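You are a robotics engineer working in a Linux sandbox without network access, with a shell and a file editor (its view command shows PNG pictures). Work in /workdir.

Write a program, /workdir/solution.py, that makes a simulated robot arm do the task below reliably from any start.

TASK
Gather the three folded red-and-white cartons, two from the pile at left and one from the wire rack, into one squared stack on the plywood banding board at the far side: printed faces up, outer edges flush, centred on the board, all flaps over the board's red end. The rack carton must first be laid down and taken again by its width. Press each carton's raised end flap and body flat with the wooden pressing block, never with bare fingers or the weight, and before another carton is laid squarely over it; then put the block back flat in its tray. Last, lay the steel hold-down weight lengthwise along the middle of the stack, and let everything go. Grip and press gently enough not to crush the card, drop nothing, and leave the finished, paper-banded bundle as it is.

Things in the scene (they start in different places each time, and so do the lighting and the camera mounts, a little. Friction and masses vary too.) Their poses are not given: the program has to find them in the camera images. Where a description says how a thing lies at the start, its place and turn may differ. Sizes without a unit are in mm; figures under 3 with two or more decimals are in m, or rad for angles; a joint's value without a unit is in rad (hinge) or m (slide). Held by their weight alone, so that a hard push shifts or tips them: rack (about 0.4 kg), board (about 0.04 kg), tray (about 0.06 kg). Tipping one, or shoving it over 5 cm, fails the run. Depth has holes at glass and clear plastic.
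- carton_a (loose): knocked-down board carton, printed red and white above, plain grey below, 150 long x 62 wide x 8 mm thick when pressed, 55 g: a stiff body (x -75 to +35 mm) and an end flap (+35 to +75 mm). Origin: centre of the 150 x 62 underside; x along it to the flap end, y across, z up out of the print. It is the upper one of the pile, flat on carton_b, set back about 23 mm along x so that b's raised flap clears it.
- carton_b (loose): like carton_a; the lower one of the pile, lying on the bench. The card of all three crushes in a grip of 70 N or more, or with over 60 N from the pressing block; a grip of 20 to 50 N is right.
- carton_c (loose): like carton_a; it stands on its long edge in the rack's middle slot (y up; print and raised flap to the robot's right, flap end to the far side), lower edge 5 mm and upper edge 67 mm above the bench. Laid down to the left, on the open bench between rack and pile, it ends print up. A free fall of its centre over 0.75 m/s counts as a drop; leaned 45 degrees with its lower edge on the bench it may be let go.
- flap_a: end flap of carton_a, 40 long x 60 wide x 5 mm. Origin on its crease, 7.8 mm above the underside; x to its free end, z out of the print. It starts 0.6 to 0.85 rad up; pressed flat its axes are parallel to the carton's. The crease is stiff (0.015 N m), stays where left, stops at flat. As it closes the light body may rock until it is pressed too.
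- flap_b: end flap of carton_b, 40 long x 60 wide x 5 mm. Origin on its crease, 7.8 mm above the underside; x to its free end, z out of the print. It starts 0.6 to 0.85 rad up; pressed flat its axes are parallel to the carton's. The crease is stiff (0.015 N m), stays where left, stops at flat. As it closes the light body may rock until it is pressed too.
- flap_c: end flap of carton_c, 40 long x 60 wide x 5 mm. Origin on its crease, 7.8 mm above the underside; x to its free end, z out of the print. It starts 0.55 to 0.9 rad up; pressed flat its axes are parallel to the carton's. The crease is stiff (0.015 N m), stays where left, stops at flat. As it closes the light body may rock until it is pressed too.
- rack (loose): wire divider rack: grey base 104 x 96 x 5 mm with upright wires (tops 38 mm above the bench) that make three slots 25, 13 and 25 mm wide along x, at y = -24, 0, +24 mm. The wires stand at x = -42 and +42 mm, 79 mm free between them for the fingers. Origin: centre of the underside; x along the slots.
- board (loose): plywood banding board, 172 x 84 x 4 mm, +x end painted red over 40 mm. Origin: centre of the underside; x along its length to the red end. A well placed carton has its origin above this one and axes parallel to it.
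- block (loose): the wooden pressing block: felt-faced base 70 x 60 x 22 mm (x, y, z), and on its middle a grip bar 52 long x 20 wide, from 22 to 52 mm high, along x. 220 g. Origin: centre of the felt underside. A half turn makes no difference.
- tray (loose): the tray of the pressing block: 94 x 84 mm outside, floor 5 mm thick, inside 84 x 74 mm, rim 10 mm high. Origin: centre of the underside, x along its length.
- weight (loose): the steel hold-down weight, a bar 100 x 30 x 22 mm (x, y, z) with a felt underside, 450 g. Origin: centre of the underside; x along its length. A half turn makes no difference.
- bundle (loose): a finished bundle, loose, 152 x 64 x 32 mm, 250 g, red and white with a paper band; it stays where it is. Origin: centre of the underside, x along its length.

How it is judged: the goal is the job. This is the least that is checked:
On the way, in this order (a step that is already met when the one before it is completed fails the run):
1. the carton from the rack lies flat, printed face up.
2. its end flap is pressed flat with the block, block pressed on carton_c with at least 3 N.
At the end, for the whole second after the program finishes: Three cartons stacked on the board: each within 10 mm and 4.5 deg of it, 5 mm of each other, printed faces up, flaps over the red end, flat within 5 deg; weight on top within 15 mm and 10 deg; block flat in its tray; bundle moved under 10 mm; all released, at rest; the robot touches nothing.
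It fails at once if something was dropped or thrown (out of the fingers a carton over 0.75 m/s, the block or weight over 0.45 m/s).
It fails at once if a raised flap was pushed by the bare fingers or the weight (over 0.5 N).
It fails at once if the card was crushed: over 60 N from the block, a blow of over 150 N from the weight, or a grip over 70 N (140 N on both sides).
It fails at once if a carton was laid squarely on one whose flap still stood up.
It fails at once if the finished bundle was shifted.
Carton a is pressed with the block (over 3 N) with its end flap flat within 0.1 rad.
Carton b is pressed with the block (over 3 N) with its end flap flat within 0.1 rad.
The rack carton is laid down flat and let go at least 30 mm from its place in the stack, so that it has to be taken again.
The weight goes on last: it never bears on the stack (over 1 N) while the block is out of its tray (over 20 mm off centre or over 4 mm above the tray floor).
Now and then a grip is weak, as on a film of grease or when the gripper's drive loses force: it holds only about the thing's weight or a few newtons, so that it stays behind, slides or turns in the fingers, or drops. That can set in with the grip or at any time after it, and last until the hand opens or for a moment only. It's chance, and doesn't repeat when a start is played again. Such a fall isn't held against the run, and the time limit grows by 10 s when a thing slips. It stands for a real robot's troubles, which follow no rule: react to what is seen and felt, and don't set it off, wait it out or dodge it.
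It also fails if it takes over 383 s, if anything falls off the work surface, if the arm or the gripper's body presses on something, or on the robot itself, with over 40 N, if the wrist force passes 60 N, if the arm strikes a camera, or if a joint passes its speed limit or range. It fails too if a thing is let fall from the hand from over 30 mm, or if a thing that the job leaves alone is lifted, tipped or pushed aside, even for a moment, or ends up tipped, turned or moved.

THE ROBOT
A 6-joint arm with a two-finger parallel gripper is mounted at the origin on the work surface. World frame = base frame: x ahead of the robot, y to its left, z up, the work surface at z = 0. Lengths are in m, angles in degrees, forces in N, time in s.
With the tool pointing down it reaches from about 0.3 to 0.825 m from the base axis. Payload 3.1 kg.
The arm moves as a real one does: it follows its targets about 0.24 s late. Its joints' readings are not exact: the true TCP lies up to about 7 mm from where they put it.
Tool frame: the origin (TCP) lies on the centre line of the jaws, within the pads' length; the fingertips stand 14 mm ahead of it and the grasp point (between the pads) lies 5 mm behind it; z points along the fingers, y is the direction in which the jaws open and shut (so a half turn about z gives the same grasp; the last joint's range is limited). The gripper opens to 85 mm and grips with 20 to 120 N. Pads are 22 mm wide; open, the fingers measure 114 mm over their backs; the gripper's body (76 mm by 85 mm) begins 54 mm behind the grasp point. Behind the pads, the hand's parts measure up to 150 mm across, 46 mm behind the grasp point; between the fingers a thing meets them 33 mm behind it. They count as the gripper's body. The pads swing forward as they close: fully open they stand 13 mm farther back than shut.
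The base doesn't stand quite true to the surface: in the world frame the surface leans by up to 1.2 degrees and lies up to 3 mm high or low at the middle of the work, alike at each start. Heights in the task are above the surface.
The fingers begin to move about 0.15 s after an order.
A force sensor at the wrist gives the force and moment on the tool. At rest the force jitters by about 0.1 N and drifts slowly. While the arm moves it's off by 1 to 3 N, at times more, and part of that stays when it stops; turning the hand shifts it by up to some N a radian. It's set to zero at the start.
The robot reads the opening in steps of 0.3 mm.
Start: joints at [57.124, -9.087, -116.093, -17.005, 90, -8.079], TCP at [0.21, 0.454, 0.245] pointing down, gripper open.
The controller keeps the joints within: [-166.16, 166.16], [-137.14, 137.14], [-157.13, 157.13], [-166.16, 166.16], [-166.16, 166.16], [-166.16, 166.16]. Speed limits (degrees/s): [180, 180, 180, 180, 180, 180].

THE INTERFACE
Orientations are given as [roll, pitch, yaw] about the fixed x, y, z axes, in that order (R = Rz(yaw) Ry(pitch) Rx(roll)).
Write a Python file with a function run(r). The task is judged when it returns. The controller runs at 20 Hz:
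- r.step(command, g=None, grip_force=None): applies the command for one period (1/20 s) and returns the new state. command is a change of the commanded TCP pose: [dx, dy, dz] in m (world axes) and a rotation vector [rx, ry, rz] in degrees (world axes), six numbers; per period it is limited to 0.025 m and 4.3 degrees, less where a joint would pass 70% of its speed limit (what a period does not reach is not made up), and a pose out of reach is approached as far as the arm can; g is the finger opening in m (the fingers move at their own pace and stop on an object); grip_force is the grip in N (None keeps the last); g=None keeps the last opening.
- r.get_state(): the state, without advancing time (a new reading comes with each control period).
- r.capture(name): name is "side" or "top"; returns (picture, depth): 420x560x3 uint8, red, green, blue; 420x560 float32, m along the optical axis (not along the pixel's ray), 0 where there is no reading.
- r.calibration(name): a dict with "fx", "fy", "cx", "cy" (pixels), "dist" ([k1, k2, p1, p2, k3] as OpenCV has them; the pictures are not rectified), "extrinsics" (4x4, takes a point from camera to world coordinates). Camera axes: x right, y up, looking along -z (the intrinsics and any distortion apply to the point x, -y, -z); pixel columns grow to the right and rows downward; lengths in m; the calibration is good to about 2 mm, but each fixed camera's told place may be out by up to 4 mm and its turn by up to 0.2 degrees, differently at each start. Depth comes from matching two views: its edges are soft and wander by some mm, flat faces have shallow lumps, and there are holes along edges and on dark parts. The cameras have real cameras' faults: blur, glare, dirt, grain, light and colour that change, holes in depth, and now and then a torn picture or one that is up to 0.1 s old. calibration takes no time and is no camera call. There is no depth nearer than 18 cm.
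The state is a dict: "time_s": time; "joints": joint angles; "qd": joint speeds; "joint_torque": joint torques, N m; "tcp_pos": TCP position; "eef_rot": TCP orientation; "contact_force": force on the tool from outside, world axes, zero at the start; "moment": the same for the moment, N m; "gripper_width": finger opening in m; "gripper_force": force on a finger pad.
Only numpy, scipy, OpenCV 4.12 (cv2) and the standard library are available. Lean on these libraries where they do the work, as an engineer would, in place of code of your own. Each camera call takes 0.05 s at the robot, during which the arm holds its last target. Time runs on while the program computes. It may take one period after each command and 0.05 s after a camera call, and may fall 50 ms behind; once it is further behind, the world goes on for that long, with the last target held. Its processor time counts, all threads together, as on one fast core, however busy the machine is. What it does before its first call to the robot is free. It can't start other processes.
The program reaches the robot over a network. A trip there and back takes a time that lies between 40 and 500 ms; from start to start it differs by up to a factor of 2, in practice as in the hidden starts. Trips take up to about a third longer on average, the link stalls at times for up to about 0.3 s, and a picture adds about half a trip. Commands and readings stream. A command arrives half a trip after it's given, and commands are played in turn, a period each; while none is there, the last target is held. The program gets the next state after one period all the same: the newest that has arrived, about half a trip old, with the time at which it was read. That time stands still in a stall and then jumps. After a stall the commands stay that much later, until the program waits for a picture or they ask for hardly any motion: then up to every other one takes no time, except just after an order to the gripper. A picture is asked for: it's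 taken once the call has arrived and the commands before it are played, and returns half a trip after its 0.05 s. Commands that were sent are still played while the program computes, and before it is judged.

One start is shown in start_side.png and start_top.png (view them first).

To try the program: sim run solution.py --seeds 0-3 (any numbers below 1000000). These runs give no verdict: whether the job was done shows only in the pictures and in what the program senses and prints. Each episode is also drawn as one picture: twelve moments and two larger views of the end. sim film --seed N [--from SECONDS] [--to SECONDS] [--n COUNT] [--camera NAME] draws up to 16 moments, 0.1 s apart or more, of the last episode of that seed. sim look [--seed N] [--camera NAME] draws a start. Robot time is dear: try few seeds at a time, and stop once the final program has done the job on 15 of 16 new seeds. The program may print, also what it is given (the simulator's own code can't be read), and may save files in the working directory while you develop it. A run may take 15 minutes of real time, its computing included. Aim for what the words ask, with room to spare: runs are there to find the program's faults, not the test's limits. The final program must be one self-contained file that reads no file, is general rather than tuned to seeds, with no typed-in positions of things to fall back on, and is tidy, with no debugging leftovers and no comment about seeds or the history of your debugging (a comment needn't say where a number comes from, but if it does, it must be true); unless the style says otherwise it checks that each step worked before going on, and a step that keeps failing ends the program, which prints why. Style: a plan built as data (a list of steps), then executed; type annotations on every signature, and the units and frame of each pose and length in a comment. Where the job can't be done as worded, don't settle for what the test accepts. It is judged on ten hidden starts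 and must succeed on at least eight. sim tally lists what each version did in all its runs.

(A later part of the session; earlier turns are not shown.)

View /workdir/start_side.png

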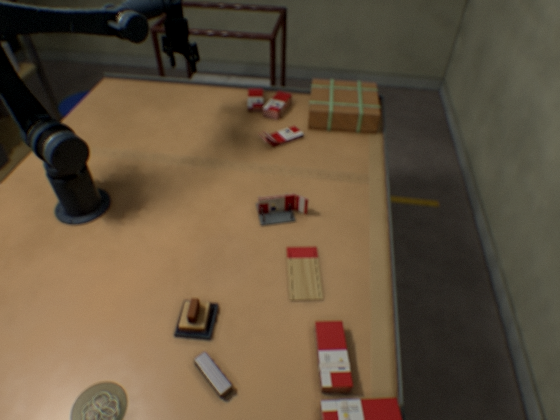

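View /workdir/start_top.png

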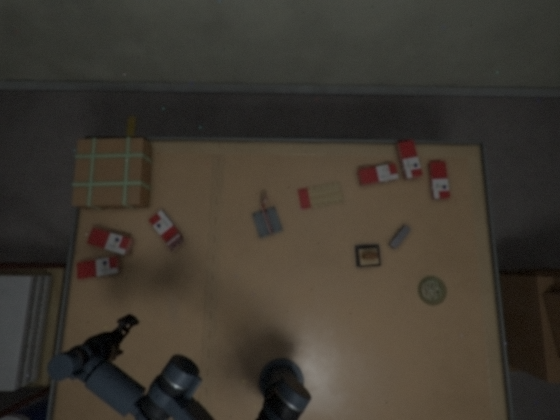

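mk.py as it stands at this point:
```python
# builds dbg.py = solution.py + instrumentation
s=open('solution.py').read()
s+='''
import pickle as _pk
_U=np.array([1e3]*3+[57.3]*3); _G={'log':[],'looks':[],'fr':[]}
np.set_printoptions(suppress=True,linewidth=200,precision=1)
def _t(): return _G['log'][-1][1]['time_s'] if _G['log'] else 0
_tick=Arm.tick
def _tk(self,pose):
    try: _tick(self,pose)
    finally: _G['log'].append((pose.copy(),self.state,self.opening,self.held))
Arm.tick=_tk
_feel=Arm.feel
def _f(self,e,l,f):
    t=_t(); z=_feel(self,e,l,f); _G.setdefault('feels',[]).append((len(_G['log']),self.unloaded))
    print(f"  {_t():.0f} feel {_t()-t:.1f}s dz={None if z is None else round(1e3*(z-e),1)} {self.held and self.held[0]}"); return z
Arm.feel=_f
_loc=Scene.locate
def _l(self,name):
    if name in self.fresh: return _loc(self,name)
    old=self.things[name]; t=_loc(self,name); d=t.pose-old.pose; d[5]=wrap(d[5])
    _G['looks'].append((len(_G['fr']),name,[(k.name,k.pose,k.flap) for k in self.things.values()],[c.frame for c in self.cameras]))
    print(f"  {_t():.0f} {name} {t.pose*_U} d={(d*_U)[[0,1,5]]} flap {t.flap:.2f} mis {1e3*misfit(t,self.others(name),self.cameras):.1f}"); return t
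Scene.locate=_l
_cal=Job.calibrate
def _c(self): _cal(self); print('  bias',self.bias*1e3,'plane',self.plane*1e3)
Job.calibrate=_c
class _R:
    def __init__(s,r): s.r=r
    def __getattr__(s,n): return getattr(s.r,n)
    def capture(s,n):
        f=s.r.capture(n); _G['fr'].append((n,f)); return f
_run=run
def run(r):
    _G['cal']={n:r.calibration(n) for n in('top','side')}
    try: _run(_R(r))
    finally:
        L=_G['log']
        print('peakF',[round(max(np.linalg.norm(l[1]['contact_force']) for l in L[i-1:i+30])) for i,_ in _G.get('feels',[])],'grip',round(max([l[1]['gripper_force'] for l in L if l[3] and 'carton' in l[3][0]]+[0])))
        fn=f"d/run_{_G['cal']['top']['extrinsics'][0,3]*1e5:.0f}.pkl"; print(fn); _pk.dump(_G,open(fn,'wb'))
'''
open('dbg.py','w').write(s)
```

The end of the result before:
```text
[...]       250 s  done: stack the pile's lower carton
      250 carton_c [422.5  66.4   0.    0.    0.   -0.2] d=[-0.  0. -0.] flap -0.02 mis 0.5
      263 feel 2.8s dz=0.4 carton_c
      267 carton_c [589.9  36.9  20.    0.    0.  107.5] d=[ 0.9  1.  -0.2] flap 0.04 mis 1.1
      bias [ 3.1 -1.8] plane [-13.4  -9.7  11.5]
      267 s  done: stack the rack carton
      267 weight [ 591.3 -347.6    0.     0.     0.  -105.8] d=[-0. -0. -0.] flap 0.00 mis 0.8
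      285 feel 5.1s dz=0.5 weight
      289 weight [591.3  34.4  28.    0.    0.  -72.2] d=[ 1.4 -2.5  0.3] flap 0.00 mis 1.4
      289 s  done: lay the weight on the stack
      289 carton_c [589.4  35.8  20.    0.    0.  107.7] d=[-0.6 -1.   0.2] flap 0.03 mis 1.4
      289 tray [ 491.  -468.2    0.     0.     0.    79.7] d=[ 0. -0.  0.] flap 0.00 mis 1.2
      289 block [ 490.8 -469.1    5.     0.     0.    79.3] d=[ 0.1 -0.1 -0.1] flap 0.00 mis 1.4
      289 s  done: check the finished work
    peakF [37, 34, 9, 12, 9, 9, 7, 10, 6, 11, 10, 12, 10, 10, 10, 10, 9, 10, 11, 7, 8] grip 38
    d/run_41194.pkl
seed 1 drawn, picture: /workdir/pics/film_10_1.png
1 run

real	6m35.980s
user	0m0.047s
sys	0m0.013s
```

View /workdir/pics/film_10_1.png

```bash
cd /workdir; ls -la d; sim film --seed 1 --from 22 --to 38 --n 16; sed -n 1,30p solution.py | cat -A | head -20; wc solution.py
```

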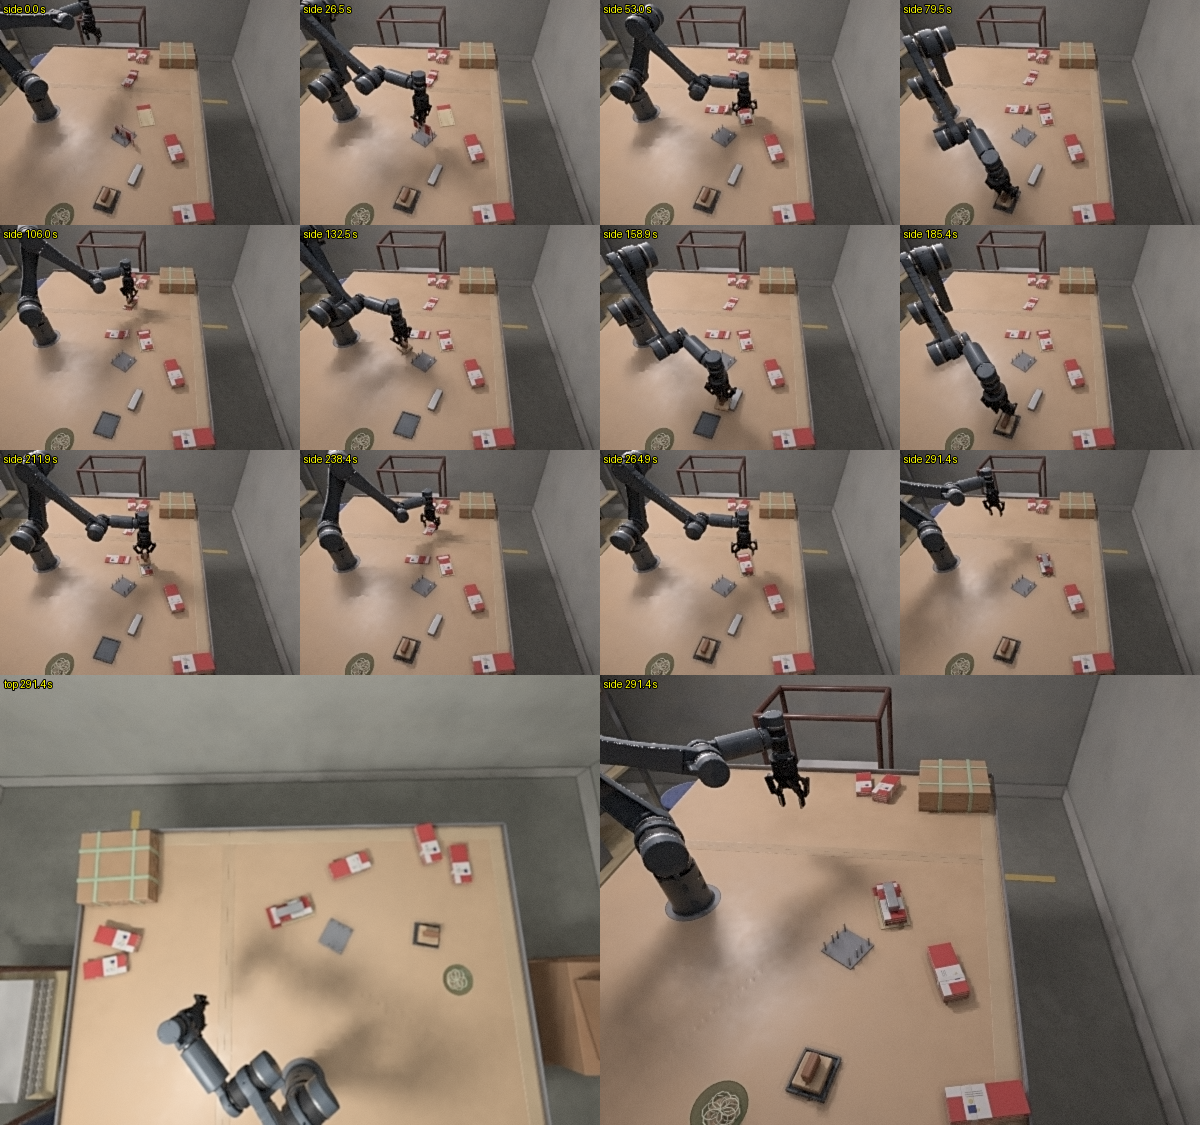

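```text
total 265868
drwxr-xr-x 2 agent agent     4096 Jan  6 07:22 .
drwxr-xr-x 4 agent agent     4096 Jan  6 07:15 ..
-rw-r--r-- 1 agent agent 26345364 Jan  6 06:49 cap1799218165149695813.pkl
-rw-r--r-- 1 agent agent 26345364 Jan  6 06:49 cap1799218165638477232.pkl
-rw-r--r-- 1 agent agent 26345364 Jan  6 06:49 cap1799218166569025975.pkl
-rw-r--r-- 1 agent agent 26345364 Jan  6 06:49 cap1799218167103718111.pkl
-rw-r--r-- 1 agent agent 26345364 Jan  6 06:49 cap1799218191221461457.pkl
-rw-r--r-- 1 agent agent 26345364 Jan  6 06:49 cap1799218197510543706.pkl
-rw-r--r-- 1 agent agent 47057553 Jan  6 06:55 e1_0.4119.pkl
-rw-r--r-- 1 agent agent 67108864 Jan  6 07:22 run_41194.pkl
picture: /workdir/pics/part_0_1.png
"""Stack three folded cartons on the banding board, pressed flat, and weigh them down.$
$
Units: m, rad, N and s, unless a comment says otherwise.$
Frames:$
  world  the robot's base frame.$
  bench  the world frame tilted and lifted so that the work surface is z = 0.$
  own    the frame of one thing, as the task describes it.$
A pose is [x, y, z, roll, pitch, yaw] in the bench frame, R = Rz(yaw) Ry(pitch) Rx(roll).$
The hand's pose is that of the shut fingertips; roll = pitch = 0 points it straight down.$
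"""$
from __future__ import annotations$
$
from dataclasses import dataclass, replace$
from functools import partial$
from typing import Any, Callable, Iterable, Sequence$
$
import cv2$
import numpy as np$
from scipy import ndimage$
from scipy.optimize import least_squares$
 1185  6765 58348 solution.py
```

View /workdir/pics/part_0_1.png

```bash
cd /workdir; rm d/run_41194.pkl; python3 - <<'E'
s=open('mk.py').read()
s=s.replace("""_G['fr'].append((n,f)); return f""","""_G['fr'].append((n,(f[0],(f[1]*1e4).clip(0,65000).astype('u2')))); return f""")
s=s.replace("""_pk.dump(_G,open(fn,'wb'))""","""fr=_G.pop('fr'); _pk.dump(_G,open(fn,'wb')); [_pk.dump(fr[i:i+48],open(fn+f'.{i//48}','wb')) for i in range(0,len(fr),48)]""")
open('mk.py','w').write(s)
E
python3 mk.py; time sim run dbg.py --seeds 0,2,4 
```

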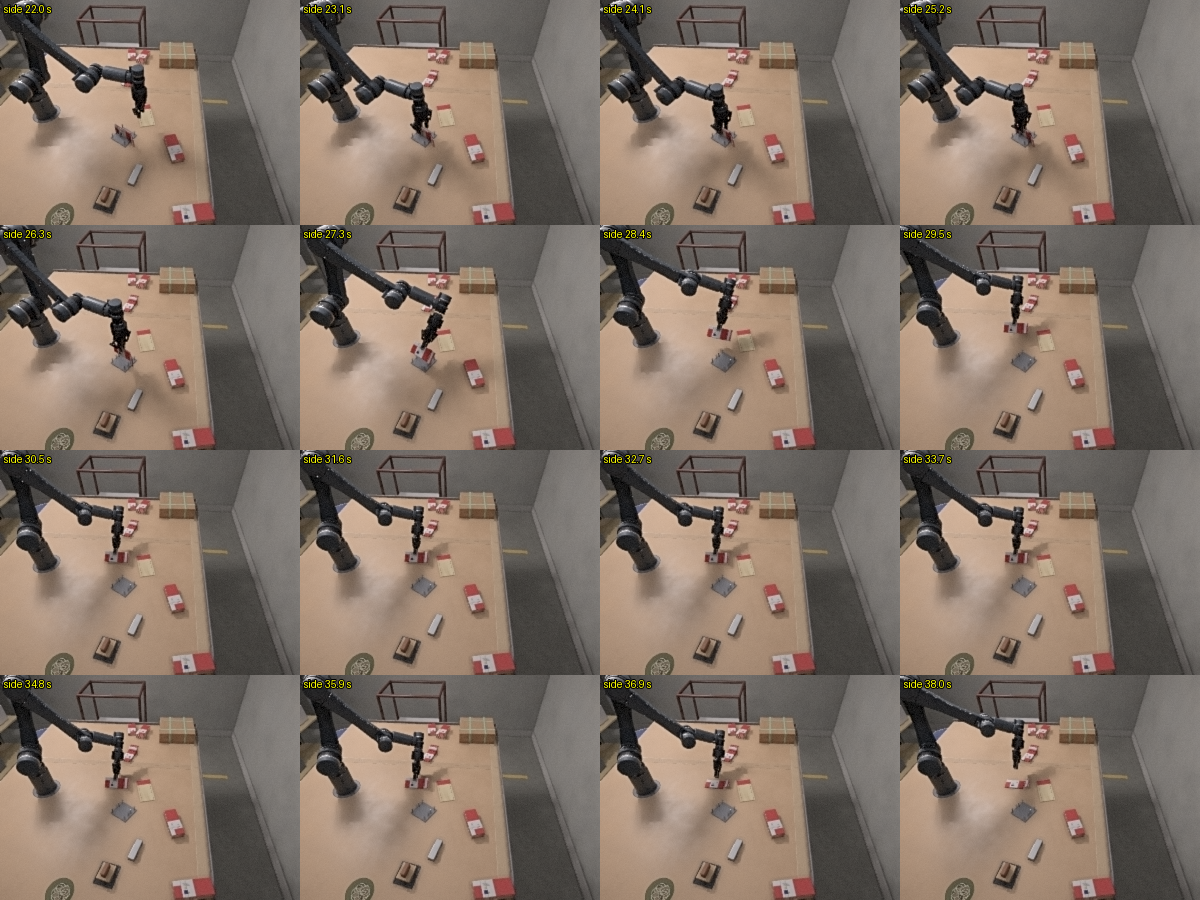

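```text
seed 0: ran (327.84 s, 5.55 s of it while the program computed)
  peaks (forces smoothed over 0.04 s; joint_speed as a share of its limit): {'wrist_N': 36.83, 'joint_speed': 0.36}
  printed:
      bias [0. 0.] plane [-14.2  -8.5  13.9]
      14 feel 3.9s dz=4.8 None
      bias [0. 0.] plane [-14.2  -8.5  11.7]
      20 feel 2.1s dz=3.5 None
      bias [0. 0.] plane [-13.9  -9.7  11.9]
       20 s  done: feel the height of the bench
      32 feel 3.6s dz=-0.4 carton_c
      37 carton_c [662.  213.1   0.    0.    0.    7.4] d=[ 2.  -6.9 -1. ] flap 0.59 mis 1.1
       37 s  done: lay the rack carton down
      37 carton_a [ 485.5  301.     8.     0.     0.  -170. ] d=[-0.  0. -0.] flap 0.81 mis 1.5
      37 board [708.   18.1   0.    0.    0.   95.3] d=[-0.   0.  -0.1] flap 0.00 mis 0.6
      51 feel 2.5s dz=1.2 carton_a
      56 carton_a [706.6  16.    4.    0.    0.   94.8] d=[-1.4 -2.1 -0.5] flap 0.92 mis 0.6
      bias [1.4 0.6] plane [-13.9  -9.7  11.9]
      56 board [708.9  18.5   0.    0.    0.   95.2] d=[ 0.9  0.4 -0.1] flap 0.00 mis 0.7
      69 feel 2.6s dz=0.7 carton_a
      73 carton_a [708.5  18.5   4.    0.    0.   94.9] d=[-0.3 -0.  -0.3] flap 0.88 mis 0.6
      bias [1.6 0.5] plane [-13.9  -9.7  11.9]
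      73 board [708.6  17.8   0.    0.    0.   95.6] d=[-0.3 -0.8  0.4] flap 0.00 mis 0.4
       73 s  done: put the pile's upper carton on the board
      73 block [ 527.1 -475.7    5.     0.     0.   112.1] d=[ 0.1 -0.   0.2] flap 0.00 mis 1.4
      73 carton_b [ 464.5  296.1    0.     0.     0.  -169.6] d=[3.1 3.4 0.3] flap 0.83 mis 1.4
      73 carton_c [662.  213.2   0.    0.    0.    7.5] d=[-0.1  0.1  0.1] flap 0.58 mis 0.9
      73 tray [ 527.7 -478.1    0.     0.     0.   112.3] d=[0. 0. 0.] flap 0.00 mis 1.7
      94 feel 5.5s dz=0.2 block
      100 feel 2.0s dz=-0.1 block
      110 feel 6.4s dz=-0.1 block
      116 feel 2.3s dz=-0.0 block
      125 feel 5.2s dz=0.0 block
      131 feel 2.0s dz=0.0 block
      146 feel 4.7s dz=0.2 block
      152 block [ 528. -479.    5.    0.    0.  112.] d=[ 0.4 -0.9 -0.2] flap 0.00 mis 0.7
      152 carton_a [707.7  18.9   4.    0.    0.   95.4] d=[-0.8  0.4  0.4] flap 0.09 mis 0.8
      152 carton_b [ 463.7  295.8    0.     0.     0.  -169.2] d=[-0.8 -0.3  0.4] flap 0.00 mis 1.1
      152 carton_c [662.3 212.7   0.    0.    0.    7. ] d=[ 0.3 -0.5 -0.5] flap 0.03 mis 0.6
      152 tray [ 526.8 -477.     0.     0.     0.   112.2] d=[-0.9  1.1 -0. ] flap 0.00 mis 1.7
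      172 feel 5.2s dz=0.3 block
      178 feel 1.7s dz=-0.1 block
      188 feel 5.5s dz=0.2 block
      195 block [ 527.3 -478.1    5.     0.     0.   112.2] d=[ 0.5 -1.1 -0.1] flap 0.00 mis 1.3
      195 carton_a [706.8  18.7   4.    0.    0.   95.8] d=[-0.9 -0.2  0.5] flap 0.09 mis 0.7
      195 carton_b [ 463.7  295.7    0.     0.     0.  -169.2] d=[-0. -0.  0.] flap 0.02 mis 0.9
      195 carton_c [662.3 212.7   0.    0.    0.    7. ] d=[ 0.  0. -0.] flap 0.02 mis 0.6
      195 tray [ 525.9 -476.2    0.     0.     0.   112.2] d=[-0.9  0.8 -0. ] flap 0.00 mis 1.8
      215 feel 5.3s dz=0.2 block
      221 feel 1.6s dz=-0.1 block
      232 feel 5.1s dz=0.2 block
      238 block [ 526.6 -476.9    5.     0.     0.   112.2] d=[ 0.7 -0.8  0. ] flap 0.00 mis 1.5
      238 carton_a [706.   18.6   4.    0.    0.   96.1] d=[-0.8 -0.1  0.3] flap 0.08 mis 0.8
      238 carton_b [ 463.7  295.7    0.     0.     0.  -169.2] d=[ 0.  0. -0.] flap 0.00 mis 0.9
      238 carton_c [662.3 212.7   0.    0.    0.    7. ] d=[-0. -0. -0.] flap 0.05 mis 0.6
      238 tray [ 524.9 -475.2    0.     0.     0.   112.2] d=[-1.  1.  0.] flap 0.00 mis 1.7
      258 feel 5.1s dz=0.2 block
      264 feel 1.6s dz=-0.1 block
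      274 feel 5.0s dz=0.2 block
      281 block [ 525.2 -476.4    5.     0.     0.   111.9] d=[ 0.3 -1.2 -0.3] flap 0.00 mis 0.8
      281 carton_a [705.2  18.5   4.    0.    0.   96.5] d=[-0.8 -0.2  0.4] flap 0.09 mis 0.8
      281 carton_b [ 463.7  295.7    0.     0.     0.  -169.2] d=[ 0. -0.  0.] flap 0.01 mis 0.8
      281 carton_c [662.3 212.7   0.    0.    0.    7. ] d=[0. 0. 0.] flap 0.02 mis 0.4
      281 tray [ 524.  -474.3    0.     0.     0.   112.2] d=[-0.9  0.9  0. ] flap 0.00 mis 1.7
      301 feel 5.1s dz=0.2 block
      306 feel 1.7s dz=-0.1 block
      317 feel 5.1s dz=0.2 block
      324 block [ 524.4 -475.3    5.     0.     0.   112.1] d=[ 0.4 -1.  -0.1] flap 0.00 mis 1.5
      324 carton_a [704.6  18.3   4.    0.    0.   96.8] d=[-0.6 -0.1  0.3] flap 0.09 mis 0.5
    stopped: could not press the three cartons flat: it did not come out right
    peakF [36, 33, 6, 12, 12, 10, 10, 7, 7, 7, 7, 8, 10, 9, 8, 10, 10, 8, 10, 10, 8, 10, 10, 8] grip 38
    d/run_42668.pkl
seed 2: ran (224.09 s, 4.58 s of it while the program computed)
  peaks (forces smoothed over 0.04 s; joint_speed as a share of its limit): {'wrist_N': 37.83, 'joint_speed': 0.46}
  printed:
      bias [0. 0.] plane [-9.5 -9.8  7.8]
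      14 feel 2.8s dz=8.2 None
      bias [0. 0.] plane [-9.5 -9.8  9.1]
      20 feel 2.6s dz=3.3 None
      bias [0. 0.] plane [ -9.5 -10.4   9.3]
       21 s  done: feel the height of the bench
      34 feel 5.1s dz=-0.3 carton_c
      39 carton_c [481.1 156.    0.    0.    0.    8.2] d=[ 1.1 -4.  -0.3] flap 0.66 mis 1.0
       39 s  done: lay the rack carton down
      39 carton_a [ 528.3  455.2    8.     0.     0.  -140.2] d=[0.  0.  0.1] flap 0.70 mis 0.7
      39 board [695.5   7.3   0.    0.    0.   99.7] d=[-0.1 -0.  -0.1] flap 0.00 mis 0.3
      54 feel 2.8s dz=0.2 carton_a
      59 carton_a [697.6  11.9   4.    0.    0.   99.2] d=[ 2.1  4.5 -0.5] flap 0.81 mis 0.5
      bias [-2.3 -1.6] plane [ -9.5 -10.4   9.3]
      59 board [695.4   6.6   0.    0.    0.   99.5] d=[-0.1 -0.7 -0.2] flap 0.00 mis 0.7
      73 feel 3.8s dz=-2.4 carton_a
      77 carton_a [696.2   6.4   4.    0.    0.   99.4] d=[ 0.7 -0.2 -0.1] flap 0.81 mis 0.7
      bias [-2.6 -1.5] plane [ -9.5 -10.4   9.3]
      77 board [694.5   6.8   0.    0.    0.   99.5] d=[-0.9  0.2 -0. ] flap 0.00 mis 0.9
       77 s  done: put the pile's upper carton on the board
      77 block [ 502.1 -458.4    5.     0.     0.    99. ] d=[-0.   0.  -0.1] flap 0.00 mis 1.2
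      77 carton_b [ 511.9  440.3    0.     0.     0.  -138.9] d=[-4.  -0.4  3.5] flap 0.73 mis 0.9
      77 carton_c [481.1 156.    0.    0.    0.    8.2] d=[-0.  0.  0.] flap 0.66 mis 0.8
      77 tray [ 503.9 -462.6    0.     0.     0.    99.2] d=[-0.   0.1 -0. ] flap 0.00 mis 1.3
      98 feel 6.0s dz=-0.4 block
      104 feel 2.1s dz=0.0 block
      114 feel 5.4s dz=0.1 block
      120 feel 2.2s dz=0.2 block
      132 feel 8.5s dz=0.8 block
      138 feel 2.9s dz=-0.2 block
      150 feel 5.6s dz=0.2 block
      156 block [ 504.  -463.7    5.     0.     0.    98.7] d=[ 0.1 -1.1 -0.4] flap 0.00 mis 2.0
      156 carton_a [695.9   7.    4.    0.    0.   99.5] d=[-0.3  0.6  0. ] flap 0.08 mis 0.6
      156 carton_b [ 509.4  437.8    0.     0.     0.  -138.7] d=[-2.5 -2.6  0.1] flap -0.06 mis 0.6
      156 carton_c [481.7 155.8   0.    0.    0.    7.8] d=[ 0.6 -0.2 -0.4] flap -0.04 mis 0.7
      156 s  done: press the three cartons flat
      156 tray [ 503.2 -461.8    0.     0.     0.    99. ] d=[-0.6  0.8 -0.2] flap 0.00 mis 1.5
      156 s  done: put the block back in its tray
      156 board [694.2   6.7   0.    0.    0.   99.4] d=[-0.3 -0.1 -0.1] flap 0.00 mis 0.6
      156 s  done: square the bottom carton after pressing
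      172 feel 3.6s dz=-0.8 carton_b
      176 carton_b [695.6   6.8  12.    0.    0.   99.2] d=[-0.3 -0.2 -0.2] flap 0.05 mis 0.5
      bias [-2.5 -1.5] plane [ -9.5 -10.4   9.3]
      176 s  done: stack the pile's lower carton
      176 carton_c [481.7 155.8   0.    0.    0.    7.8] d=[-0.  0. -0.] flap -0.03 mis 0.8
      190 feel 3.0s dz=-0.3 carton_c
      195 carton_c [696.2   6.8  20.    0.    0.   99.9] d=[ 0.5 -0.1  0.4] flap 0.04 mis 0.6
      bias [-2.6 -1.4] plane [ -9.5 -10.4   9.3]
      195 s  done: stack the rack carton
      195 weight [ 374.3 -371.     0.     0.     0.   -15.4] d=[0.1 0.  0.1] flap 0.00 mis 1.5
      215 feel 5.2s dz=-0.6 weight
      219 weight [697.1   5.6  28.    0.    0.  -80.6] d=[ 0.9 -1.2 -0.4] flap 0.00 mis 1.0
      219 s  done: lay the weight on the stack
      219 carton_c [696.4   6.1  20.    0.    0.   99.6] d=[ 0.2 -0.8 -0.3] flap -0.01 mis 0.9
      219 tray [ 503.2 -461.8    0.     0.     0.    99. ] d=[-0. -0.  0.] flap 0.00 mis 1.3
      219 block [ 504.2 -463.7    5.     0.     0.    99. ] d=[ 0.2 -0.   0.3] flap 0.00 mis 1.5
      219 s  done: check the finished work
    peakF [32, 39, 7, 9, 7, 9, 8, 8, 9, 14, 6, 8, 4, 6, 7] grip 39
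    d/run_42166.pkl
seed 4: ran (256.6 s, 4.74 s of it while the program computed)
  peaks (forces smoothed over 0.04 s; joint_speed as a share of its limit): {'wrist_N': 36.56, 'joint_speed': 0.36}
  printed:
      bias [0. 0.] plane [-14.1  -9.5  10.7]
      14 feel 3.2s dz=8.2 None
      bias [0. 0.] plane [-14.1  -9.5  11.8]
      19 feel 2.5s dz=3.2 None
      bias [0. 0.] plane [-14.2 -10.1  12.1]
       20 s  done: feel the height of the bench
      34 feel 6.3s dz=-0.4 carton_c
      38 carton_c [381.7 164.4   0.    0.    0.   14. ] d=[ 1.7 -5.6 -0.1] flap 0.55 mis 1.3
       38 s  done: lay the rack carton down
      38 carton_a [488.  360.4   8.    0.    0.   29.7] d=[0.5 0.  0.1] flap 0.74 mis 1.6
      38 board [626.1 118.1   0.    0.    0.   77.9] d=[-0.  -0.   0.1] flap 0.00 mis 0.7
      52 feel 2.9s dz=0.8 carton_a
      56 carton_a [622.7 121.7   4.    0.    0.   77.5] d=[-3.4  3.6 -0.4] flap 0.82 mis 0.6
      bias [ 3.5 -0.9] plane [-14.2 -10.1  12.1]
      56 board [626.9 117.7   0.    0.    0.   77.6] d=[ 0.8 -0.4 -0.3] flap 0.00 mis 0.9
      68 feel 2.8s dz=0.7 carton_a
      72 carton_a [626.7 118.2   4.    0.    0.   77.4] d=[-0.1  0.5 -0.2] flap 0.81 mis 0.7
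      bias [ 3.6 -0.9] plane [-14.2 -10.1  12.1]
      72 board [625.6 117.6   0.    0.    0.   76.6] d=[-1.2 -0.2 -1. ] flap 0.00 mis 1.2
       72 s  done: put the pile's upper carton on the board
      72 block [ 555.9 -292.     5.     0.     0.   111.4] d=[-0.  -0.   0.3] flap 0.00 mis 1.0
      72 carton_b [505.7 366.7   0.    0.    0.   29.1] d=[-0.7 -0.5  0.3] flap 0.65 mis 1.7
      72 carton_c [381.5 164.4   0.    0.    0.   13.9] d=[-0.1  0.  -0.1] flap 0.54 mis 1.0
      72 tray [ 555.4 -293.4    0.     0.     0.   111.8] d=[-0.1 -0.1  0. ] flap 0.00 mis 1.9
      91 feel 5.9s dz=0.7 block
      97 feel 2.6s dz=-0.2 block
      108 feel 6.6s dz=0.1 block
      114 feel 2.2s dz=0.1 block
      129 feel 11.1s dz=0.4 block
      136 feel 2.9s dz=0.0 block
      147 feel 6.5s dz=0.3 block
      153 block [ 553.8 -295.6    5.     0.     0.   112.1] d=[-1.6 -2.3  0.3] flap 0.00 mis 1.3
      153 carton_a [624.6 117.6   4.    0.    0.   78.4] d=[-2.1 -0.6  1. ] flap 0.08 mis 0.6
      153 carton_b [505.8 366.3   0.    0.    0.   28.4] d=[ 0.1 -0.5 -0.7] flap 0.06 mis 1.2
      153 carton_c [382.1 164.1   0.    0.    0.   13.4] d=[ 0.6 -0.2 -0.5] flap 0.02 mis 0.9
      153 tray [ 555.4 -293.4    0.     0.     0.   111.7] d=[-0.  -0.  -0.1] flap 0.00 mis 1.7
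      171 feel 5.9s dz=0.7 block
      177 feel 2.2s dz=-0.2 block
      188 feel 6.3s dz=0.4 block
      193 block [ 554.1 -295.4    5.     0.     0.   111.4] d=[-1.3 -2.  -0.3] flap 0.00 mis 1.1
      193 carton_a [624.  117.4   4.    0.    0.   78.6] d=[-0.7 -0.2  0.2] flap 0.07 mis 0.7
      193 carton_b [505.8 366.3   0.    0.    0.   28.2] d=[ 0.   0.1 -0.2] flap 0.06 mis 1.3
      193 carton_c [382.1 164.1   0.    0.    0.   13.3] d=[ 0.  -0.  -0.1] flap 0.01 mis 0.8
      193 s  done: press the three cartons flat
      193 tray [ 555.4 -293.7    0.     0.     0.   111.8] d=[ 0.  -0.3  0.1] flap 0.00 mis 1.1
      193 s  done: put the block back in its tray
      193 board [622.3 116.9   0.    0.    0.   78.1] d=[-3.4 -0.7  1.5] flap 0.00 mis 0.6
      193 s  done: square the bottom carton after pressing
      207 feel 3.2s dz=0.8 carton_b
      211 carton_b [623.9 116.8  12.    0.    0.   77.3] d=[-0.  -0.6 -0.8] flap 0.06 mis 0.5
      bias [ 3.6 -0.4] plane [-14.2 -10.1  12.1]
      211 s  done: stack the pile's lower carton
      211 carton_c [382.2 164.2   0.    0.    0.   13.5] d=[0.1 0.1 0.2] flap 0.01 mis 0.7
      225 feel 3.2s dz=0.5 carton_c
      229 carton_c [624.  117.1  20.    0.    0.   77.6] d=[ 0.  -0.  -0.6] flap 0.06 mis 0.7
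      bias [ 3.6 -0.4] plane [-14.2 -10.1  12.1]
      229 s  done: stack the rack carton
      229 weight [ 364.8 -227.5    0.     0.     0.   -75. ] d=[-0.2  0.2  0.1] flap 0.00 mis 1.0
      248 feel 5.1s dz=0.5 weight
      252 weight [ 624.9  114.3   28.     0.     0.  -101.3] d=[ 0.9 -2.7  1.1] flap 0.00 mis 1.5
      252 s  done: lay the weight on the stack
      252 carton_c [622.8 116.9  20.    0.    0.   78.2] d=[-1.2 -0.2  0.6] flap 0.03 mis 0.8
      252 tray [ 555.3 -293.6    0.     0.     0.   111.5] d=[-0.1  0.1 -0.2] flap 0.00 mis 1.4
      252 block [ 553.9 -295.5    5.     0.     0.   111.4] d=[-0.1 -0.1  0. ] flap 0.00 mis 1.4
      252 s  done: check the finished work
    peakF [35, 37, 6, 11, 9, 7, 7, 8, 6, 10, 8, 7, 7, 7, 8, 10, 8, 7] grip 38
    d/run_41265.pkl
seed 0 drawn, picture: /workdir/pics/film_13_0.png
seed 2 drawn, picture: /workdir/pics/film_13_2.png
seed 4 drawn, picture: /workdir/pics/film_13_4.png
3 run

real	9m8.655s
user	0m0.048s
sys	0m0.015s
```

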